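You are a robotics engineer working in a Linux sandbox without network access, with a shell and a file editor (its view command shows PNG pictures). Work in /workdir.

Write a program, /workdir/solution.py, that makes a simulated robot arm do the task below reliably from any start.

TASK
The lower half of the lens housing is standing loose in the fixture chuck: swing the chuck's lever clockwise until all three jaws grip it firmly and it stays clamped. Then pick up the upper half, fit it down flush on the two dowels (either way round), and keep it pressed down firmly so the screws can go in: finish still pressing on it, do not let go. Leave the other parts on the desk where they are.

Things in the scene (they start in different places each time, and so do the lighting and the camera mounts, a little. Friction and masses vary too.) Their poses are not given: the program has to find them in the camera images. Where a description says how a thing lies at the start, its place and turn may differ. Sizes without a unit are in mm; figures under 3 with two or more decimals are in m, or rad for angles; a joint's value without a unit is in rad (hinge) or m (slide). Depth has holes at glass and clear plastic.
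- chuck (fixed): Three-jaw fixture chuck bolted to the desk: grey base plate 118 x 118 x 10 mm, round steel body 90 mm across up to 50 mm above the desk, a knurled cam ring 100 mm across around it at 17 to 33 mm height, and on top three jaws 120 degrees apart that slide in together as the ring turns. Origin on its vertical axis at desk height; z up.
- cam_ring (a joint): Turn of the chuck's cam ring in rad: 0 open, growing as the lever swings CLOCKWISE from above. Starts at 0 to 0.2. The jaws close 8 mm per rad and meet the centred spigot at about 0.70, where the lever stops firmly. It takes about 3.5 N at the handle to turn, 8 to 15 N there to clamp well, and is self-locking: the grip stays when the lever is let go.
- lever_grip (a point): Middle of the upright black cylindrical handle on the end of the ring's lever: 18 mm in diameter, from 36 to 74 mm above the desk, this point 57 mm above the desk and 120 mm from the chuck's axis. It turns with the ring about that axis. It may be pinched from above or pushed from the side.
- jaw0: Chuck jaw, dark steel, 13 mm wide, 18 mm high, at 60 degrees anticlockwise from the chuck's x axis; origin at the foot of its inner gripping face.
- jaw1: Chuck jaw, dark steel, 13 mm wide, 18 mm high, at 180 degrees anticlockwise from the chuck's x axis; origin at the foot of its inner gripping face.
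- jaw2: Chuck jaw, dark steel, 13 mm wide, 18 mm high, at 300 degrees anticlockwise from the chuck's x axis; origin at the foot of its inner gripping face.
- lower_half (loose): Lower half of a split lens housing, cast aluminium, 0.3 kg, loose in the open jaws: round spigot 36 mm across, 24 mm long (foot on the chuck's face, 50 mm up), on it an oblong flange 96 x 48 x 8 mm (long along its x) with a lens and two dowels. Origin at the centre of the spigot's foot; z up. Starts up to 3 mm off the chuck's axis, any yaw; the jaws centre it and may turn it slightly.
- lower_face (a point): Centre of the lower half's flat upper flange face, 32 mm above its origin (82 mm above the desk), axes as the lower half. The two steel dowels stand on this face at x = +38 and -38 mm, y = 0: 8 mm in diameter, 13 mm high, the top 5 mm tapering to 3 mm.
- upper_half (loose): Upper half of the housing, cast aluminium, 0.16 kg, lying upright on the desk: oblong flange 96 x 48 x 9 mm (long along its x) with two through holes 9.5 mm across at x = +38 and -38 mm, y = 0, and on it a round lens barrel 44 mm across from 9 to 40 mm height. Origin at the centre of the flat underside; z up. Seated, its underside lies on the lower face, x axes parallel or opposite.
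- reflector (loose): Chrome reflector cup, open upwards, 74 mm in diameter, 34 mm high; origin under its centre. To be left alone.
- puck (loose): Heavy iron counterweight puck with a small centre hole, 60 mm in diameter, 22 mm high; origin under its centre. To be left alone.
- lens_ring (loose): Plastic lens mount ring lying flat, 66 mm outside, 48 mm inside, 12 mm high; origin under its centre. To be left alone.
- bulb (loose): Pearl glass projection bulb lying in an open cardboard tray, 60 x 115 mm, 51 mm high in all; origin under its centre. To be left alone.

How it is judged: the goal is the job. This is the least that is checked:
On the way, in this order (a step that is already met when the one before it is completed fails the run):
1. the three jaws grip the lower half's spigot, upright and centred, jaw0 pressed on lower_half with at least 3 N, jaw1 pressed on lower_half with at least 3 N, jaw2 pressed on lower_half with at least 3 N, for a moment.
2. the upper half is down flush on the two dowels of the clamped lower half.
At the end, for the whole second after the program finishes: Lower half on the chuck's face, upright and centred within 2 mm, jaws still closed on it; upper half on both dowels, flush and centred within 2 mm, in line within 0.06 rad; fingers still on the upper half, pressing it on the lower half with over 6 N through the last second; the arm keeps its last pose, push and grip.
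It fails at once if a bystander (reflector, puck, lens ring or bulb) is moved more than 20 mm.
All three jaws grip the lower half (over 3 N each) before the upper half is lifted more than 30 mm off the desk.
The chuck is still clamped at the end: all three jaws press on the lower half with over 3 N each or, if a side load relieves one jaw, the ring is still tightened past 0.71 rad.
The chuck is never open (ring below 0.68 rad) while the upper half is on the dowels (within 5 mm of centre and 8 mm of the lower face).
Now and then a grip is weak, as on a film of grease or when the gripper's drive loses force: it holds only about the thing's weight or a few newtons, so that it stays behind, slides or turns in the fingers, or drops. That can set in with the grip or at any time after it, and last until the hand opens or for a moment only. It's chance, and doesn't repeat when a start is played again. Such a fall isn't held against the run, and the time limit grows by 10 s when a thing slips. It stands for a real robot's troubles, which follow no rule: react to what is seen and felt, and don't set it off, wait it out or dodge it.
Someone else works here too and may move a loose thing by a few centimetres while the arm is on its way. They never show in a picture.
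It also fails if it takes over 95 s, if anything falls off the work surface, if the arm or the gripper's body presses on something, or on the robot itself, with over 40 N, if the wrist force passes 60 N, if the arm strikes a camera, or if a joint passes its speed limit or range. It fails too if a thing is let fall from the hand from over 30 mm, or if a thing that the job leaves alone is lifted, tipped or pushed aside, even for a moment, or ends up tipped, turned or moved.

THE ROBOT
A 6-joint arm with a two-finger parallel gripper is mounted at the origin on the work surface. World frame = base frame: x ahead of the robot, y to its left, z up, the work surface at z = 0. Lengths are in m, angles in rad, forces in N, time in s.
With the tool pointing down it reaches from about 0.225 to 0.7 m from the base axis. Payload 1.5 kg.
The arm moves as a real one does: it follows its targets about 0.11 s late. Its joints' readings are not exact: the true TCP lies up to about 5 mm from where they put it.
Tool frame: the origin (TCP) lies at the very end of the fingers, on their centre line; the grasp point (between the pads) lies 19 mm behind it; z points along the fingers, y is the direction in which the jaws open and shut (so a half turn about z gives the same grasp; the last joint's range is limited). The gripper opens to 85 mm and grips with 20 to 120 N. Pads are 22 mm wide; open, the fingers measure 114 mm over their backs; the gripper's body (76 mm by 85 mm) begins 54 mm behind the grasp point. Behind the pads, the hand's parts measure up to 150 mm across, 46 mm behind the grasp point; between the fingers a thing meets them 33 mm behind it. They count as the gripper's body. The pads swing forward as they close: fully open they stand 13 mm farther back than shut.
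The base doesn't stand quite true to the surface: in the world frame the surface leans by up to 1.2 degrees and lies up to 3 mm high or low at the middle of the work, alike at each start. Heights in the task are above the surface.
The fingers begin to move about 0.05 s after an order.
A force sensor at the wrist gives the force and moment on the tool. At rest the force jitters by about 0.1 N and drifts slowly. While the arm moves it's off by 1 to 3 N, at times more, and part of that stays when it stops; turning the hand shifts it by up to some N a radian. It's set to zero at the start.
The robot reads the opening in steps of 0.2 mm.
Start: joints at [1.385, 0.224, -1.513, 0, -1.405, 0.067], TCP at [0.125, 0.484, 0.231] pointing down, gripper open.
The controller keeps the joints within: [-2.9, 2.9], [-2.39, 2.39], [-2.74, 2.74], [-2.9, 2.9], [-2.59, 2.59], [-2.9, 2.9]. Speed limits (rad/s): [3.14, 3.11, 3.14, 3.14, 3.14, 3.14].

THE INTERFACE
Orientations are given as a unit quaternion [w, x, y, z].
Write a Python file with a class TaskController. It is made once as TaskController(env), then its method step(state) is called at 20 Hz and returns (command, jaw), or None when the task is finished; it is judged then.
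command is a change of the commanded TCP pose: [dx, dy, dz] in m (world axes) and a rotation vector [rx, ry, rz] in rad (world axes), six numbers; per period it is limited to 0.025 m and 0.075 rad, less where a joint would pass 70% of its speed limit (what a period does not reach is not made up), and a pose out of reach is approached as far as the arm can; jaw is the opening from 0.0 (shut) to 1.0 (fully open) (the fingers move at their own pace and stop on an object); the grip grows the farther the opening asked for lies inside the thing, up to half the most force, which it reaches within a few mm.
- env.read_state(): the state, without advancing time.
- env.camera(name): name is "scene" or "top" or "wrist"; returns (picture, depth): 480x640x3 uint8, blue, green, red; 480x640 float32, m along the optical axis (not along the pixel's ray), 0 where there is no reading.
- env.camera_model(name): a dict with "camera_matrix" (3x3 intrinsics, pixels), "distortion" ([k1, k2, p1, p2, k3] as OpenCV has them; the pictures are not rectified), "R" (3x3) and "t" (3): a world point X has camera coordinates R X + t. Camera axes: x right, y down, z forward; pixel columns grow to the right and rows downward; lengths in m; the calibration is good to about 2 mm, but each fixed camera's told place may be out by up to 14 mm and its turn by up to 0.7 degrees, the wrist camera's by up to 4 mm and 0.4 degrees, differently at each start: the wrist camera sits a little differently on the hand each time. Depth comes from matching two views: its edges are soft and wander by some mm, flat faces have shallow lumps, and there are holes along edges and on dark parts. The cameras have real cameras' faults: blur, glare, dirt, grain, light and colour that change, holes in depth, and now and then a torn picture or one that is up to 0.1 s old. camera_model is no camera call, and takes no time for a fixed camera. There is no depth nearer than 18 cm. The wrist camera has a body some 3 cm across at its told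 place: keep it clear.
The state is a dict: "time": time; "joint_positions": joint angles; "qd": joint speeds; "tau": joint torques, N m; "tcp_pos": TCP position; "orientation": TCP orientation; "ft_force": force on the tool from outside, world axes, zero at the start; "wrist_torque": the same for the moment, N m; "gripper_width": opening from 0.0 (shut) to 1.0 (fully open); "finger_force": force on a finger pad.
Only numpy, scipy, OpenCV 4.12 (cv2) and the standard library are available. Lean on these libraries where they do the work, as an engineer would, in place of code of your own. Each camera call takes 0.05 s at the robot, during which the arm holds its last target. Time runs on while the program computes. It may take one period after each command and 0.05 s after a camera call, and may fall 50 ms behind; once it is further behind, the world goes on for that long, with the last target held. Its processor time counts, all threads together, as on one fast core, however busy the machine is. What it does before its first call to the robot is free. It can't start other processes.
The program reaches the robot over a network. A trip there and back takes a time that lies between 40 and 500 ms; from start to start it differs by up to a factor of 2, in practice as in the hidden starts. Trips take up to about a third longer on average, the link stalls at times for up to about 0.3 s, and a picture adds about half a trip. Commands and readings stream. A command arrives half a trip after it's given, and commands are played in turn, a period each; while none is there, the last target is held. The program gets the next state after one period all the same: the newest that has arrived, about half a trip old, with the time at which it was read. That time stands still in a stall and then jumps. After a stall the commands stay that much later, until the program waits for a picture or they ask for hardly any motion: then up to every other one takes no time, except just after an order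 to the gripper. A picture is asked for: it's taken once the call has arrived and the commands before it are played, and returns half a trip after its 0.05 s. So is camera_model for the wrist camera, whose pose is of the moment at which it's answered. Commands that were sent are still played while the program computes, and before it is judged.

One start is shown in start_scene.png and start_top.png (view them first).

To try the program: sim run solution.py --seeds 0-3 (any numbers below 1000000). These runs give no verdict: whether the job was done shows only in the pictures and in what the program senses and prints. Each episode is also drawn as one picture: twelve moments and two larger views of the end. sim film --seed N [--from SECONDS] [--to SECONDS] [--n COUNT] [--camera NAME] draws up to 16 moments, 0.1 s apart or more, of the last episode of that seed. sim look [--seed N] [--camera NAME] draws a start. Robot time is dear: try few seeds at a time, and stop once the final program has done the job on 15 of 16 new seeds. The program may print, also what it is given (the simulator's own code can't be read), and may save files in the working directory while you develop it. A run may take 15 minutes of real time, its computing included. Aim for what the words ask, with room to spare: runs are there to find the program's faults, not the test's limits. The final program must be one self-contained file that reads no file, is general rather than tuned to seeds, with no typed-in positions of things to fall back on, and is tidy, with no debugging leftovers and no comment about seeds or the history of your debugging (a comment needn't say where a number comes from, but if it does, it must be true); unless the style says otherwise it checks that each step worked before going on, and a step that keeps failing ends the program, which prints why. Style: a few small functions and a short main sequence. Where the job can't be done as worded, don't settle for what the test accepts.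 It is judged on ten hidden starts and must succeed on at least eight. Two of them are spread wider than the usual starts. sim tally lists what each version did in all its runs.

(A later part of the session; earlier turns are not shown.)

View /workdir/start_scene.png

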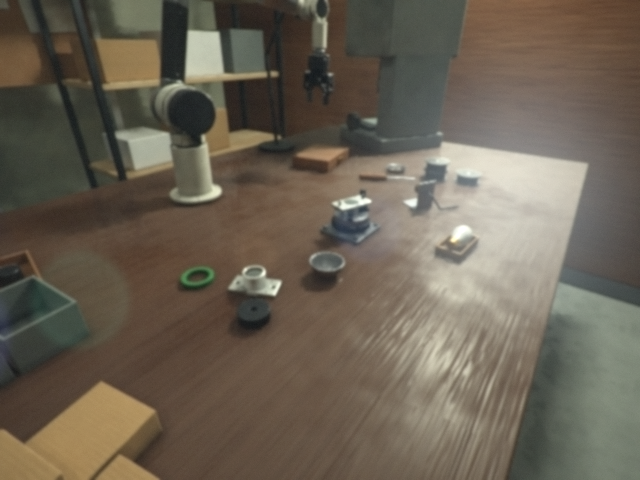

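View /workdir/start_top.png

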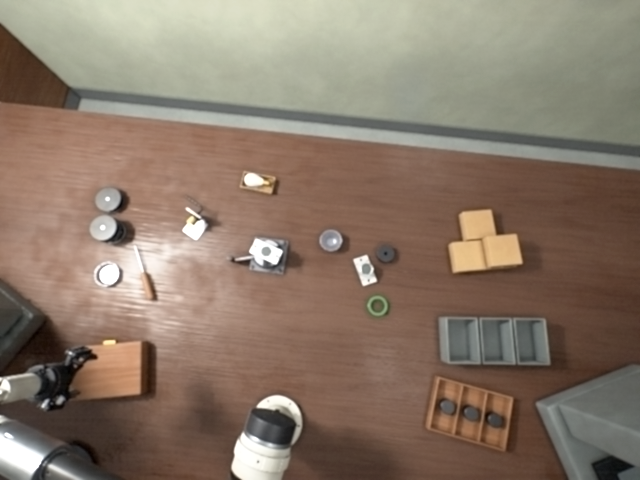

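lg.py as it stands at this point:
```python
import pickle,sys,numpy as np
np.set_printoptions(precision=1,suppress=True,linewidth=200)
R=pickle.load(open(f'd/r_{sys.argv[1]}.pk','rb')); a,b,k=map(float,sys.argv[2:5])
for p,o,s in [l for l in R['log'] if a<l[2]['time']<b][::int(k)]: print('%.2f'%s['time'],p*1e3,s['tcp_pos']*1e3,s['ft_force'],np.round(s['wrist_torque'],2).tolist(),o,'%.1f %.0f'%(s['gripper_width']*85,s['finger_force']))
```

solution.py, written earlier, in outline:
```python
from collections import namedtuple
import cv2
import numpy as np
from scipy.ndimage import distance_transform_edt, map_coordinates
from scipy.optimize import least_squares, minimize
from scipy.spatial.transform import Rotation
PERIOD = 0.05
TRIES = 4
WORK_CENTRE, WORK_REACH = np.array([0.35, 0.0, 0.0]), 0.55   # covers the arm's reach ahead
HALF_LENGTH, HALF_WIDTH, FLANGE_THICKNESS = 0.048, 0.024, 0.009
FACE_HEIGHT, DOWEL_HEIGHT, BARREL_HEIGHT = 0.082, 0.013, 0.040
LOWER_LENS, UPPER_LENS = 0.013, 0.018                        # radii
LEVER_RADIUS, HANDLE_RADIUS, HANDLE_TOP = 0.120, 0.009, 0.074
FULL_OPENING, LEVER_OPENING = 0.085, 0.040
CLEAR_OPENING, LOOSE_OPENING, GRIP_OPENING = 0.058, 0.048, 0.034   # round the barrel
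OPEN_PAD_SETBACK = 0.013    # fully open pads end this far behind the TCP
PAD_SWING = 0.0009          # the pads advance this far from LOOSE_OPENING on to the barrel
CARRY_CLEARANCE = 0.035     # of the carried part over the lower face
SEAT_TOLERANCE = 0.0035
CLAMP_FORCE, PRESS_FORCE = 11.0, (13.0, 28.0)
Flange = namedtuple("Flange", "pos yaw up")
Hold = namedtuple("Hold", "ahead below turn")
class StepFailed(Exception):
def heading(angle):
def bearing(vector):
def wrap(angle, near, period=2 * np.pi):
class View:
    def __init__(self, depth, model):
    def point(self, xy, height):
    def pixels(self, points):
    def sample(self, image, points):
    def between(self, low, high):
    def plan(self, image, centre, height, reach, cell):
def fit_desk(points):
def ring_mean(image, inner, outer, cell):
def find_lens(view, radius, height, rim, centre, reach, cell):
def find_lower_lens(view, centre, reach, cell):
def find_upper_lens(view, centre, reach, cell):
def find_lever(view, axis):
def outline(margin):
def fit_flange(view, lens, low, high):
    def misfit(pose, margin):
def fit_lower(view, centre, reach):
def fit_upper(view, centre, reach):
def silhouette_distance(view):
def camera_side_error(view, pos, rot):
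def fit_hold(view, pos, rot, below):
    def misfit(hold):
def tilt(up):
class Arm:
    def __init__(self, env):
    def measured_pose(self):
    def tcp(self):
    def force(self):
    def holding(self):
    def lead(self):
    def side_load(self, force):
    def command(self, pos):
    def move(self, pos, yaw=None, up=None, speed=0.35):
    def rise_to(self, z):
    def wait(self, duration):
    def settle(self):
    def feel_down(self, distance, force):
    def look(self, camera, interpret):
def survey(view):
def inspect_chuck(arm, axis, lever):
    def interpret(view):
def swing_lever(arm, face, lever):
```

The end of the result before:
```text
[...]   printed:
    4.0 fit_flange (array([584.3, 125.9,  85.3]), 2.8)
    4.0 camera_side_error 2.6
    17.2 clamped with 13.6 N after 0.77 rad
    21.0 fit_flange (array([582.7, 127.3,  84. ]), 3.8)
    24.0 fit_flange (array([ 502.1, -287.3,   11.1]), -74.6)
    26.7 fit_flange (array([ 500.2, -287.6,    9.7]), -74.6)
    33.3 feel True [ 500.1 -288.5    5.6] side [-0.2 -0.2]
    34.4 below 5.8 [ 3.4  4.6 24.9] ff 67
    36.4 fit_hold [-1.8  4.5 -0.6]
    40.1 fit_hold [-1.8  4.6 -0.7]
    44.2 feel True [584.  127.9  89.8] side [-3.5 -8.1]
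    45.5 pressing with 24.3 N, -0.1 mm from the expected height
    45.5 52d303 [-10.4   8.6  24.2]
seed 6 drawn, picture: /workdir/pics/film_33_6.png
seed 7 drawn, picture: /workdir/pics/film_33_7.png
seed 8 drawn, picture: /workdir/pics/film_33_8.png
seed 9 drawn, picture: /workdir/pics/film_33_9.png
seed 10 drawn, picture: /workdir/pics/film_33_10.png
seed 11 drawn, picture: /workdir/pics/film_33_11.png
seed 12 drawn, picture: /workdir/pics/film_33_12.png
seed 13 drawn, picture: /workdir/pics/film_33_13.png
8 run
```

```bash
cd /workdir; python3 lg.py 3067e4 7.5 14.5 3; echo; python3 lg.py c633d5 30.7 32.7 1; sim film --seed 8 --from 9 --to 14 --n 6 --camera wrist
```

View /workdir/pics/film_33_8.png

```text
7.54 [560.7 316.7  72.7] [561.  316.2  75.2] [ 0.7 -0.2  0.3] [-0.0, 0.01, 0.0] 0.04 39.9 0
7.68 [560.7 316.7  72. ] [561.  316.3  74.6] [ 0.4 -0.2  0.1] [-0.0, 0.01, 0.01] 0.04 39.9 0
7.85 [560.7 316.7  70.8] [561.  316.3  73. ] [0.3 0.1 0.1] [0.0, 0.01, 0.01] 0.04 39.9 0
8.00 [560.7 316.7  69.4] [560.9 316.2  72.1] [ 0.3 -0.2  0.2] [-0.0, 0.01, 0.01] 0.04 39.9 0
8.15 [560.7 316.7  68.8] [561.1 316.3  71.3] [ 0.2 -0.4  0.3] [0.0, 0.01, 0.01] 0.04 39.9 0
8.29 [560.7 316.7  67.9] [561.  316.3  69.8] [ 0.5 -0.4  0.1] [0.0, 0.01, 0.0] 0.04 39.9 0
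8.45 [560.7 316.7  67.9] [561.  316.3  69.1] [ 0.3 -0.   0.1] [-0.01, 0.01, 0.0] 0.04 39.9 0
8.57 [560.7 316.6  67.2] [561.  316.3  68.5] [ 0.2 -0.2 -0.1] [0.0, 0.01, 0.0] 0.04 39.9 0
8.72 [560.8 316.6  60.5] [561.  316.3  68. ] [ 0.4 -0.2  0. ] [-0.0, 0.0, 0.0] 0.04 39.9 0
8.90 [561.  316.5  57.9] [561.4 316.5  67.4] [1.  0.3 0.2] [0.0, 0.01, 0.01] 0.04 39.9 0
9.04 [563.6 316.1  57.9] [561.  316.3  61.2] [ 1.  -0.1 -0.2] [0.0, 0.01, 0.01] 0.04 39.9 0
9.19 [567.6 315.5  57.9] [560.5 316.   57.2] [ 0.3  0.  -0.4] [0.0, 0.01, 0.01] 0.04 39.9 0
9.32 [570.9 314.9  57.9] [560.3 315.9  55.4] [ 0.3 -0.4  0.1] [-0.01, 0.04, 0.01] 0.04 39.9 0
9.49 [573.1 315.2  57.9] [566.5 316.8  56.7] [-0.2  0.8 -0.1] [0.01, 0.01, 0.0] 0.04 39.9 0
9.63 [577.5 316.4  57.9] [570.3 315.4  57.4] [ 0.4 -0.2  0.2] [0.0, -0.0, 0.0] 0.04 39.9 0
9.78 [581.8 317.4  58. ] [571.  315.4  57.4] [-4.4  1.8  0.2] [0.37, 0.87, -0.03] 0.04 39.9 2
9.95 [586.3 318.2  58. ] [575.9 317.1  57.5] [-3.9  3.2  0.2] [0.6, 0.87, -0.05] 0.04 39.9 3
10.10 [590.7 318.8  58. ] [580.2 318.5  57.5] [-4.6  3.8 -0.2] [0.73, 0.89, -0.06] 0.04 39.9 3
10.25 [595.2 319.3  58. ] [584.6 319.7  57.5] [-3.8  4.8 -0.2] [0.88, 0.89, -0.08] 0.04 39.9 3
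10.36 [599.7 319.6  58.1] [587.7 320.5  57.6] [-4.3  5.4 -0.6] [0.98, 0.89, -0.09] 0.04 39.9 3
10.53 [604.2 319.8  58.1] [592.6 321.6  57.6] [-4.7  6.4 -0.9] [1.15, 0.86, -0.11] 0.04 39.9 3
10.68 [608.7 319.8  58.1] [597.3 322.4  57.6] [-4.5  7.6 -0.6] [1.32, 0.85, -0.12] 0.04 39.9 3
10.85 [613.2 319.6  58.2] [602.3 322.6  57.7] [-4.1  6.  -0.4] [1.12, 0.77, -0.11] 0.04 39.9 3
10.98 [617.7 319.2  58.2] [605.9 322.5  57.8] [-4.3  6.3 -0.7] [1.13, 0.75, -0.1] 0.04 39.9 2
11.02 [622.1 318.7  58.2] [606.9 322.5  57.8] [-3.5  6.5 -0.8] [1.16, 0.74, -0.11] 0.04 39.9 2
11.30 [623.5 318.5  58.3] [615.1 321.9  57.8] [-2.5  4.6  1.1] [0.82, 0.6, -0.07] 0.04 39.9 2
11.45 [624.8 318.3  58.3] [615.9 321.5  57.8] [-3.6  5.1 -1.3] [0.92, 0.68, -0.09] 0.04 39.9 2
11.58 [626.1 318.1  58.3] [619.5 321.2  57.9] [-2.5  4.8 -0.1] [0.88, 0.61, -0.08] 0.04 39.9 2
11.75 [627.5 317.8  58.3] [622.4 320.7  57.9] [-2.6  4.3  0.4] [0.82, 0.59, -0.07] 0.04 39.9 2
11.85 [628.8 317.6  58.3] [623.2 320.6  57.9] [-2.8  4.3  0. ] [0.82, 0.59, -0.07] 0.04 39.9 2
12.04 [630.1 317.3  58.3] [624.9 320.3  57.9] [-2.5  4.2 -0.5] [0.8, 0.58, -0.08] 0.04 39.9 2
12.18 [631.4 317.   58.3] [626.2 320.1  57.9] [-2.8  4.2 -0.1] [0.8, 0.57, -0.07] 0.04 39.9 2
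12.32 [632.8 316.8  58.3] [627.4 319.8  57.9] [-2.8  4.6 -0.1] [0.81, 0.57, -0.07] 0.04 39.9 2
12.46 [634.1 316.4  58.3] [628.6 319.6  57.9] [-2.4  4.1  0.1] [0.78, 0.57, -0.06] 0.04 39.9 2
12.65 [635.4 316.1  58.4] [630.  319.3  57.9] [-5.4  5.   1. ] [0.97, 0.97, -0.0] 0.04 39.9 3
12.78 [636.7 315.8  58.4] [630.  319.2  57.9] [-9.3  4.5  2.8] [0.89, 1.57, 0.01] 0.04 39.9 5
12.93 [636.7 315.8  58.4] [630.1 319.2  58. ] [-13.9   3.8   5.3] [0.75, 2.27, 0.06] 0.04 39.9 7
13.05 [636.7 315.8  58.4] [630.1 319.1  58. ] [-17.5   3.3   7. ] [0.72, 2.8, 0.09] 0.04 39.9 9
13.23 [636.7 315.8  58.4] [630.2 319.1  58. ] [-23.2   2.8   9.8] [0.61, 3.65, 0.13] 0.04 39.9 12
13.34 [636.7 315.8  58.4] [630.2 319.1  58.1] [-24.1   2.5  10.8] [0.54, 3.81, 0.14] 0.04 39.9 12
13.53 [636.1 315.9  58.4] [630.2 319.1  58.1] [-24.    2.3  10.6] [0.53, 3.81, 0.13] 0.04 39.9 12
13.68 [630.1 316.8  58.4] [630.2 319.1  58.1] [-24.3   2.5  10.6] [0.54, 3.81, 0.13] 0.04 39.9 12
13.84 [625.8 317.5  58.4] [630.2 319.1  58.1] [-24.1   2.4  10.6] [0.54, 3.82, 0.14] 0.04 39.9 12
13.96 [625.8 317.6  64.8] [630.1 319.   58. ] [-14.7   7.   13.2] [1.31, 2.28, 0.23] 0.04 39.9 8
14.14 [625.7 317.7  80.1] [627.1 315.8  55.8] [-0.8  0.3 -0.6] [0.05, 0.05, 0.01] 0.04 39.9 0
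14.30 [625.5 317.9  98.4] [627.6 315.2  60.6] [ 1.   0.1 -0.3] [-0.01, -0.0, 0.01] 0.04 39.9 0
14.45 [625.4 318.  113.7] [625.1 314.7  72.9] [ 0.7  0.1 -0.4] [-0.0, 0.02, 0.01] 0.04 39.9 0

30.71 [ 390.8 -269.3    3.7] [ 391.1 -269.3    5.4] [0.3 1.7 0. ] [-0.05, 0.03, -0.0] 0.048 48.0 0
30.76 [ 390.8 -269.3    3.3] [ 391.1 -269.3    5.3] [0.3 1.5 0.1] [-0.07, 0.02, 0.0] 0.048 48.0 0
30.77 [ 390.8 -269.3    3.1] [ 391.1 -269.3    5.2] [0.3 1.4 0.1] [-0.07, 0.01, 0.0] 0.048 48.0 0
30.82 [ 390.8 -269.3    3.1] [ 391.2 -269.3    5.2] [ 0.3  1.6 -0. ] [-0.06, 0.01, -0.0] 0.048 48.0 0
30.89 [ 390.8 -269.3    3.1] [ 391.2 -269.4    5.2] [ 0.2  1.5 -0. ] [-0.06, 0.02, -0.0] 0.048 48.0 0
30.97 [ 390.8 -269.3    3.1] [ 391.2 -269.3    4.8] [0.1 1.4 1.3] [-0.13, -0.09, 0.02] 0.048 48.0 1
30.99 [ 390.8 -269.3    2.7] [ 391.2 -269.4    4.7] [-1.   2.2  9.5] [-0.22, 0.13, -0.02] 0.048 48.0 5
31.03 [ 390.8 -269.3    6.1] [ 391.2 -269.4    4.7] [-1.3  2.6 13.5] [-0.13, 0.25, -0.02] 0.048 48.0 7
31.07 [ 390.8 -269.3    6.1] [ 391.2 -269.4    4.7] [-1.5  2.7 14.5] [-0.11, 0.26, -0.02] 0.048 48.0 7
31.12 [ 390.8 -269.3    6.1] [ 391.2 -269.4    4.7] [-1.7  2.9 16.7] [-0.08, 0.3, -0.02] 0.048 48.0 8
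31.22 [ 390.8 -269.3    6.1] [ 391.2 -269.4    4.7] [-2.   3.2 17.2] [-0.04, 0.37, -0.02] 0.048 48.0 9
31.24 [ 390.8 -269.3    6.1] [ 391.2 -269.4    4.7] [-3.2  3.7 18.4] [0.11, 0.6, -0.01] 0.048 48.0 9
31.29 [ 390.8 -269.3    6.1] [ 391.2 -269.4    4.7] [-3.3  3.8 18.3] [0.09, 0.59, -0.02] 0.048 48.0 9
31.37 [ 390.8 -269.3    6.1] [ 391.2 -269.4    4.7] [-3.1  3.7 18.3] [0.1, 0.6, -0.02] 0.048 48.0 9
31.42 [ 390.8 -269.3    6.1] [ 391.2 -269.4    4.7] [-3.1  3.7 18.4] [0.1, 0.6, -0.01] 0.048 48.0 9
31.42 [ 390.8 -269.3    6.1] [ 391.2 -269.4    4.7] [-3.1  3.7 18.4] [0.1, 0.6, -0.01] 0.048 48.0 9
31.42 [ 390.8 -269.3    6.1] [ 391.2 -269.4    4.7] [-3.1  3.7 18.4] [0.1, 0.6, -0.01] 0.048 48.0 9
31.57 [ 390.8 -269.3    6.1] [ 391.2 -269.4    4.7] [-3.2  3.7 18.5] [0.1, 0.6, -0.02] 0.048 48.0 9
31.61 [ 390.8 -269.3    6.1] [ 391.2 -269.4    4.7] [-3.3  3.7 18.5] [0.1, 0.59, -0.02] 0.034 48.0 9
31.66 [ 390.8 -269.3    6.1] [ 391.2 -269.4    4.7] [-3.1  3.8 18.5] [0.1, 0.59, -0.02] 0.034 48.0 9
31.72 [ 390.8 -269.3    6.1] [ 391.2 -269.4    4.7] [-3.2  3.7 18.3] [0.1, 0.59, -0.02] 0.034 48.0 9
31.77 [ 390.8 -269.3    6.1] [ 391.2 -269.4    4.7] [-3.   3.8 18.4] [0.1, 0.59, -0.02] 0.034 48.0 9
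31.82 [ 390.8 -269.3    6.1] [ 391.2 -269.4    4.7] [-3.1  3.8 18.4] [0.1, 0.6, -0.01] 0.034 48.0 9
31.86 [ 390.8 -269.3    6.1] [ 391.4 -269.8    5. ] [-5.3  1.4 38. ] [0.2, 0.95, -0.15] 0.034 45.9 26
31.91 [ 390.8 -269.3    6.1] [ 391.4 -269.3    5.6] [ 2.6  8.3 34.1] [0.95, -0.44, -0.03] 0.034 42.6 74
31.94 [ 390.8 -269.3    6.1] [ 391.4 -269.3    5.6] [ 4.2  8.4 26.2] [1.05, -0.77, -0.01] 0.034 42.6 73
32.02 [ 390.8 -269.3    6.1] [ 391.4 -269.3    5.6] [ 4.2  8.7 26.5] [1.09, -0.79, -0.01] 0.034 42.6 73
32.07 [ 390.8 -269.3    6.1] [ 391.4 -269.3    5.6] [ 4.1  8.7 26.4] [1.09, -0.79, -0.01] 0.034 42.6 73
32.12 [ 390.8 -269.3    6.9] [ 391.4 -269.4    5.6] [ 4.2  8.9 26.6] [1.09, -0.8, -0.0] 0.034 42.6 73
32.14 [ 390.8 -269.3    9.1] [ 391.4 -269.4    5.6] [ 4.3  8.7 26.5] [1.09, -0.8, -0.0] 0.034 42.6 73
32.19 [ 390.8 -269.3   12.6] [ 391.4 -269.3    5.6] [ 4.2  8.8 26.5] [1.09, -0.8, -0.01] 0.034 42.6 73
32.25 [ 390.8 -269.3   17.3] [ 391.4 -269.4    5.6] [ 4.3  8.8 26.4] [1.09, -0.8, -0.0] 0.034 42.6 73
32.30 [ 390.8 -269.3   22.9] [ 391.4 -269.3    5.6] [ 4.2  8.7 26.7] [1.09, -0.8, -0.01] 0.034 42.6 73
32.33 [ 390.8 -269.3   29.4] [ 391.4 -269.3    5.6] [ 4.3  8.7 26.5] [1.09, -0.8, -0.0] 0.034 42.6 73
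32.38 [ 390.8 -269.3   36.5] [ 391.4 -269.4    5.6] [ 4.3  8.9 26.5] [1.09, -0.8, -0.01] 0.034 42.6 73
32.43 [ 390.8 -269.4   44.2] [ 391.3 -269.4    5.6] [ 3.4  4.3 12.9] [0.31, -0.63, -0.01] 0.034 42.5 72
32.52 [ 390.8 -269.4   52.2] [ 390.1 -268.7    7. ] [ 0.7  1.1 -3.7] [-0.07, 0.02, -0.0] 0.034 42.5 71
32.54 [ 390.8 -269.4   60.5] [ 389.3 -268.3    8.2] [ 0.4  1.6 -2.8] [-0.07, 0.02, -0.01] 0.034 42.5 71
32.58 [ 390.8 -269.4   68.9] [ 388.  -267.5   11.4] [ 0.   2.3 -2.5] [-0.06, 0.03, -0.01] 0.034 42.5 71
32.58 [ 390.8 -269.4   77.2] [ 388.  -267.5   11.4] [ 0.   2.3 -2.5] [-0.06, 0.03, -0.01] 0.034 42.5 71
32.58 [ 390.7 -269.4   85.2] [ 388.  -267.5   11.4] [ 0.   2.3 -2.5] [-0.06, 0.03, -0.01] 0.034 42.5 71
picture: /workdir/pics/part_0_8.png
```

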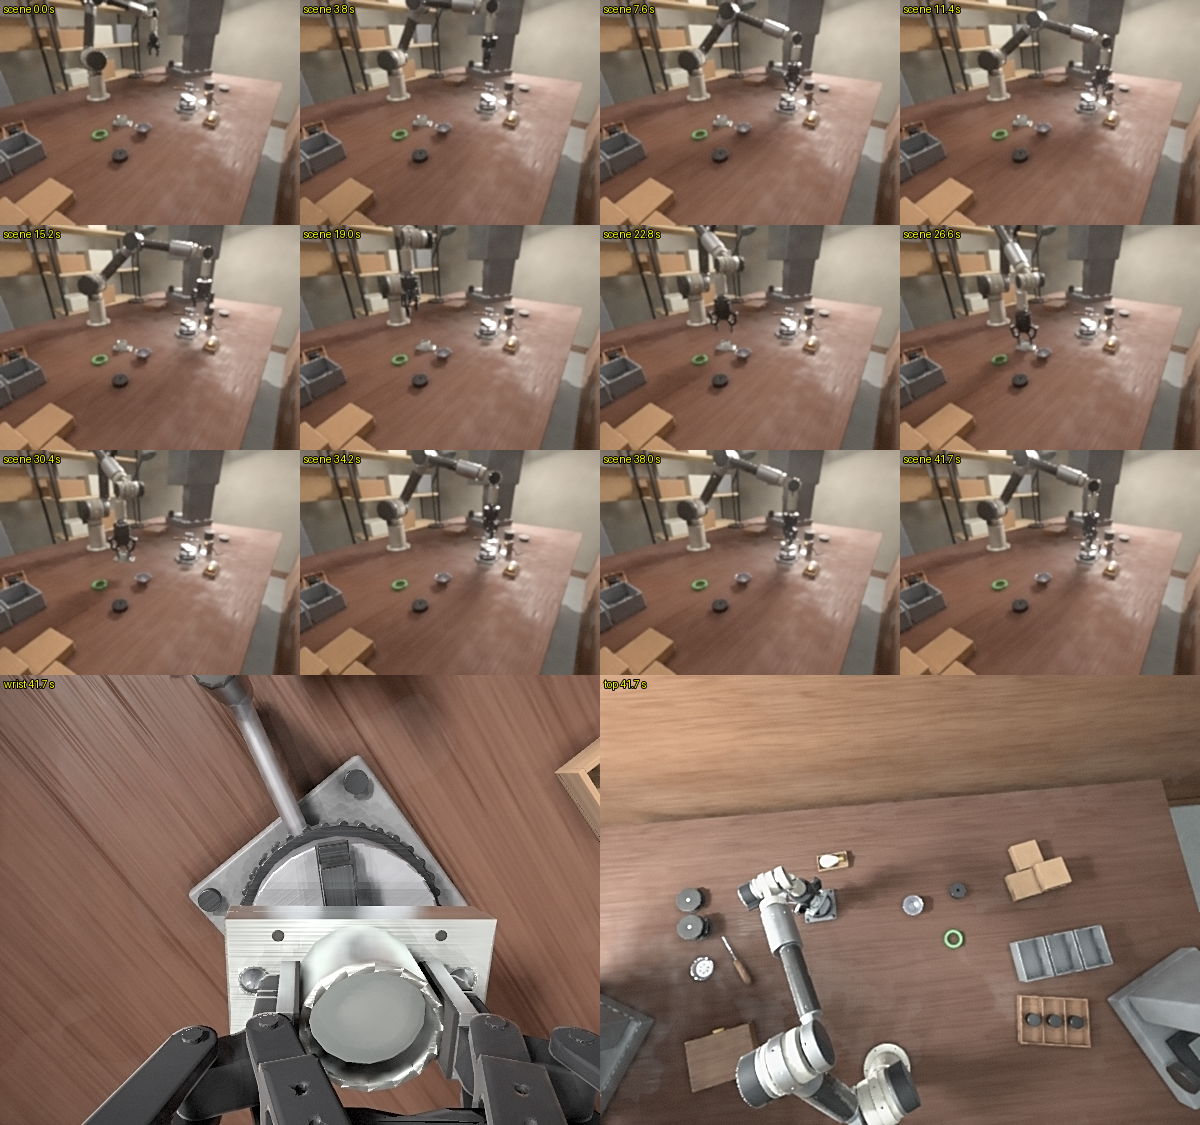

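View /workdir/pics/part_0_8.png

```bash
cd /workdir; cat > a6.py <<'E'
from solution import *
import pickle,glob
def ortho(d,m,c,half,cell):
    v=View(d,m); K=v.K; r,u=np.indices(d.shape); P=(np.dstack([(u-K[0,2])/K[0,0]*d,(r-K[1,2])/K[1,1]*d,d])-v.t)@v.R
    n=int(2*half/cell); G=np.full((n,n),-.02); i=((c[0]+half-P[...,0])/cell).astype(int); j=((c[1]+half-P[...,1])/cell).astype(int)
    ok=(d>0)&(i>=0)&(i<n)&(j>=0)&(j<n); np.maximum.at(G,(i[ok],j[ok]),v.height[ok])
    return cv2.resize(cv2.applyColorMap(np.clip((G+.02)/.22*255,0,255).astype('u1'),cv2.COLORMAP_TURBO),(600,600),interpolation=0),G
R=pickle.load(open('d/r_3067e4.pk','rb')); c=(.65,.28)
T=[ortho(p[2],p[3],c,.15,ce) for p,ce in zip(R['pics'][:3],(.004,.0012,.0012))]; print([t[1].max() for t in T])
cv2.imwrite('m0.png',np.vstack([np.hstack([t[0] for t in T]),np.hstack([p[1][:,:600] for p in R['pics'][:3]])]))
for f in glob.glob('d/top_*'):
    o=pickle.load(open(f,'rb'))[0]; G=ortho(o[1],o[2],(.72,.36),.1,.004)[1]; i,j=np.nonzero(G>.1); 
    ax,lv,_=survey(View(*o[1:])); print(G.max().round(3),(.82-i.max()*.004).round(3) if len(i) else 0,(.46-j.max()*.004).round(3) if len(i) else 0,ax.round(3))
E
python3 a6.py
```

View /workdir/m0.png

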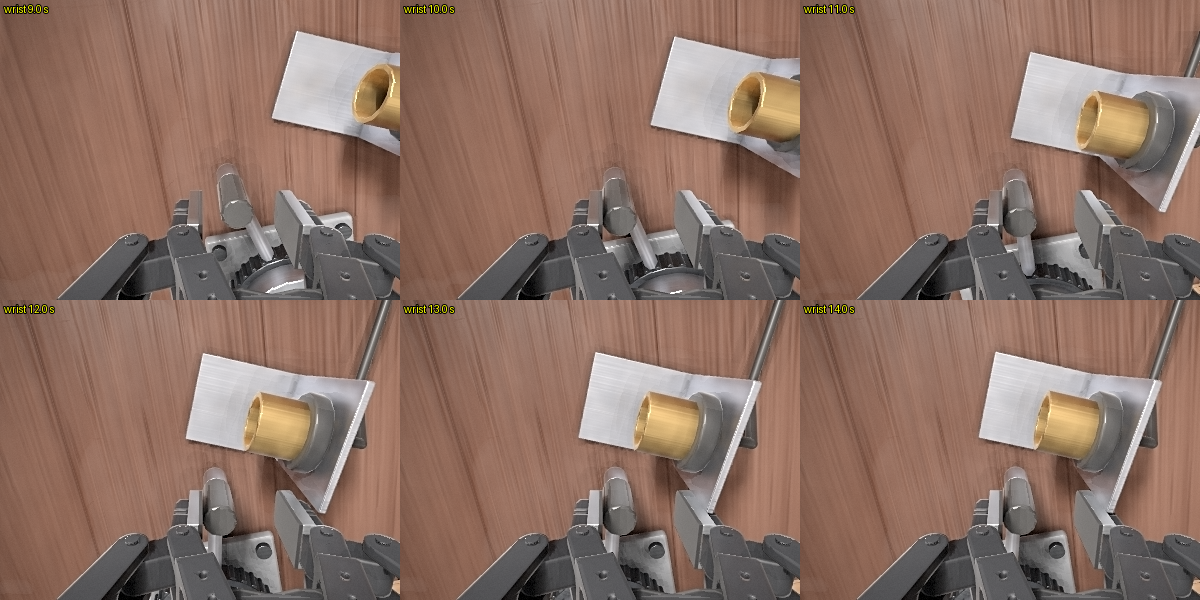

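```text
[np.float64(0.09250421824017396), np.float64(0.09581544878698052), np.float64(0.09556651412433163)]
0.075 0 0 [0.458 0.078 0.08 ]
0.077 0 0 [ 0.677 -0.072  0.086]
0.079 0 0 [0.509 0.009 0.08 ]
0.079 0 0 [0.575 0.06  0.083]
0.077 0 0 [0.593 0.141 0.09 ]
0.078 0 0 [0.476 0.156 0.083]
0.081 0 0 [0.47  0.12  0.082]
0.076 0 0 [ 0.509 -0.033  0.087]
0.077 0 0 [0.488 0.036 0.086]
0.077 0 0 [ 0.446 -0.018  0.082]
0.078 0 0 [0.572 0.162 0.085]
0.077 0 0 [0.647 0.006 0.08 ]
0.08 0 0 [ 0.596 -0.012  0.095]
0.077 0 0 [ 0.647 -0.027  0.077]
0.076 0 0 [0.59  0.03  0.086]
0.079 0 0 [0.599 0.198 0.088]
```

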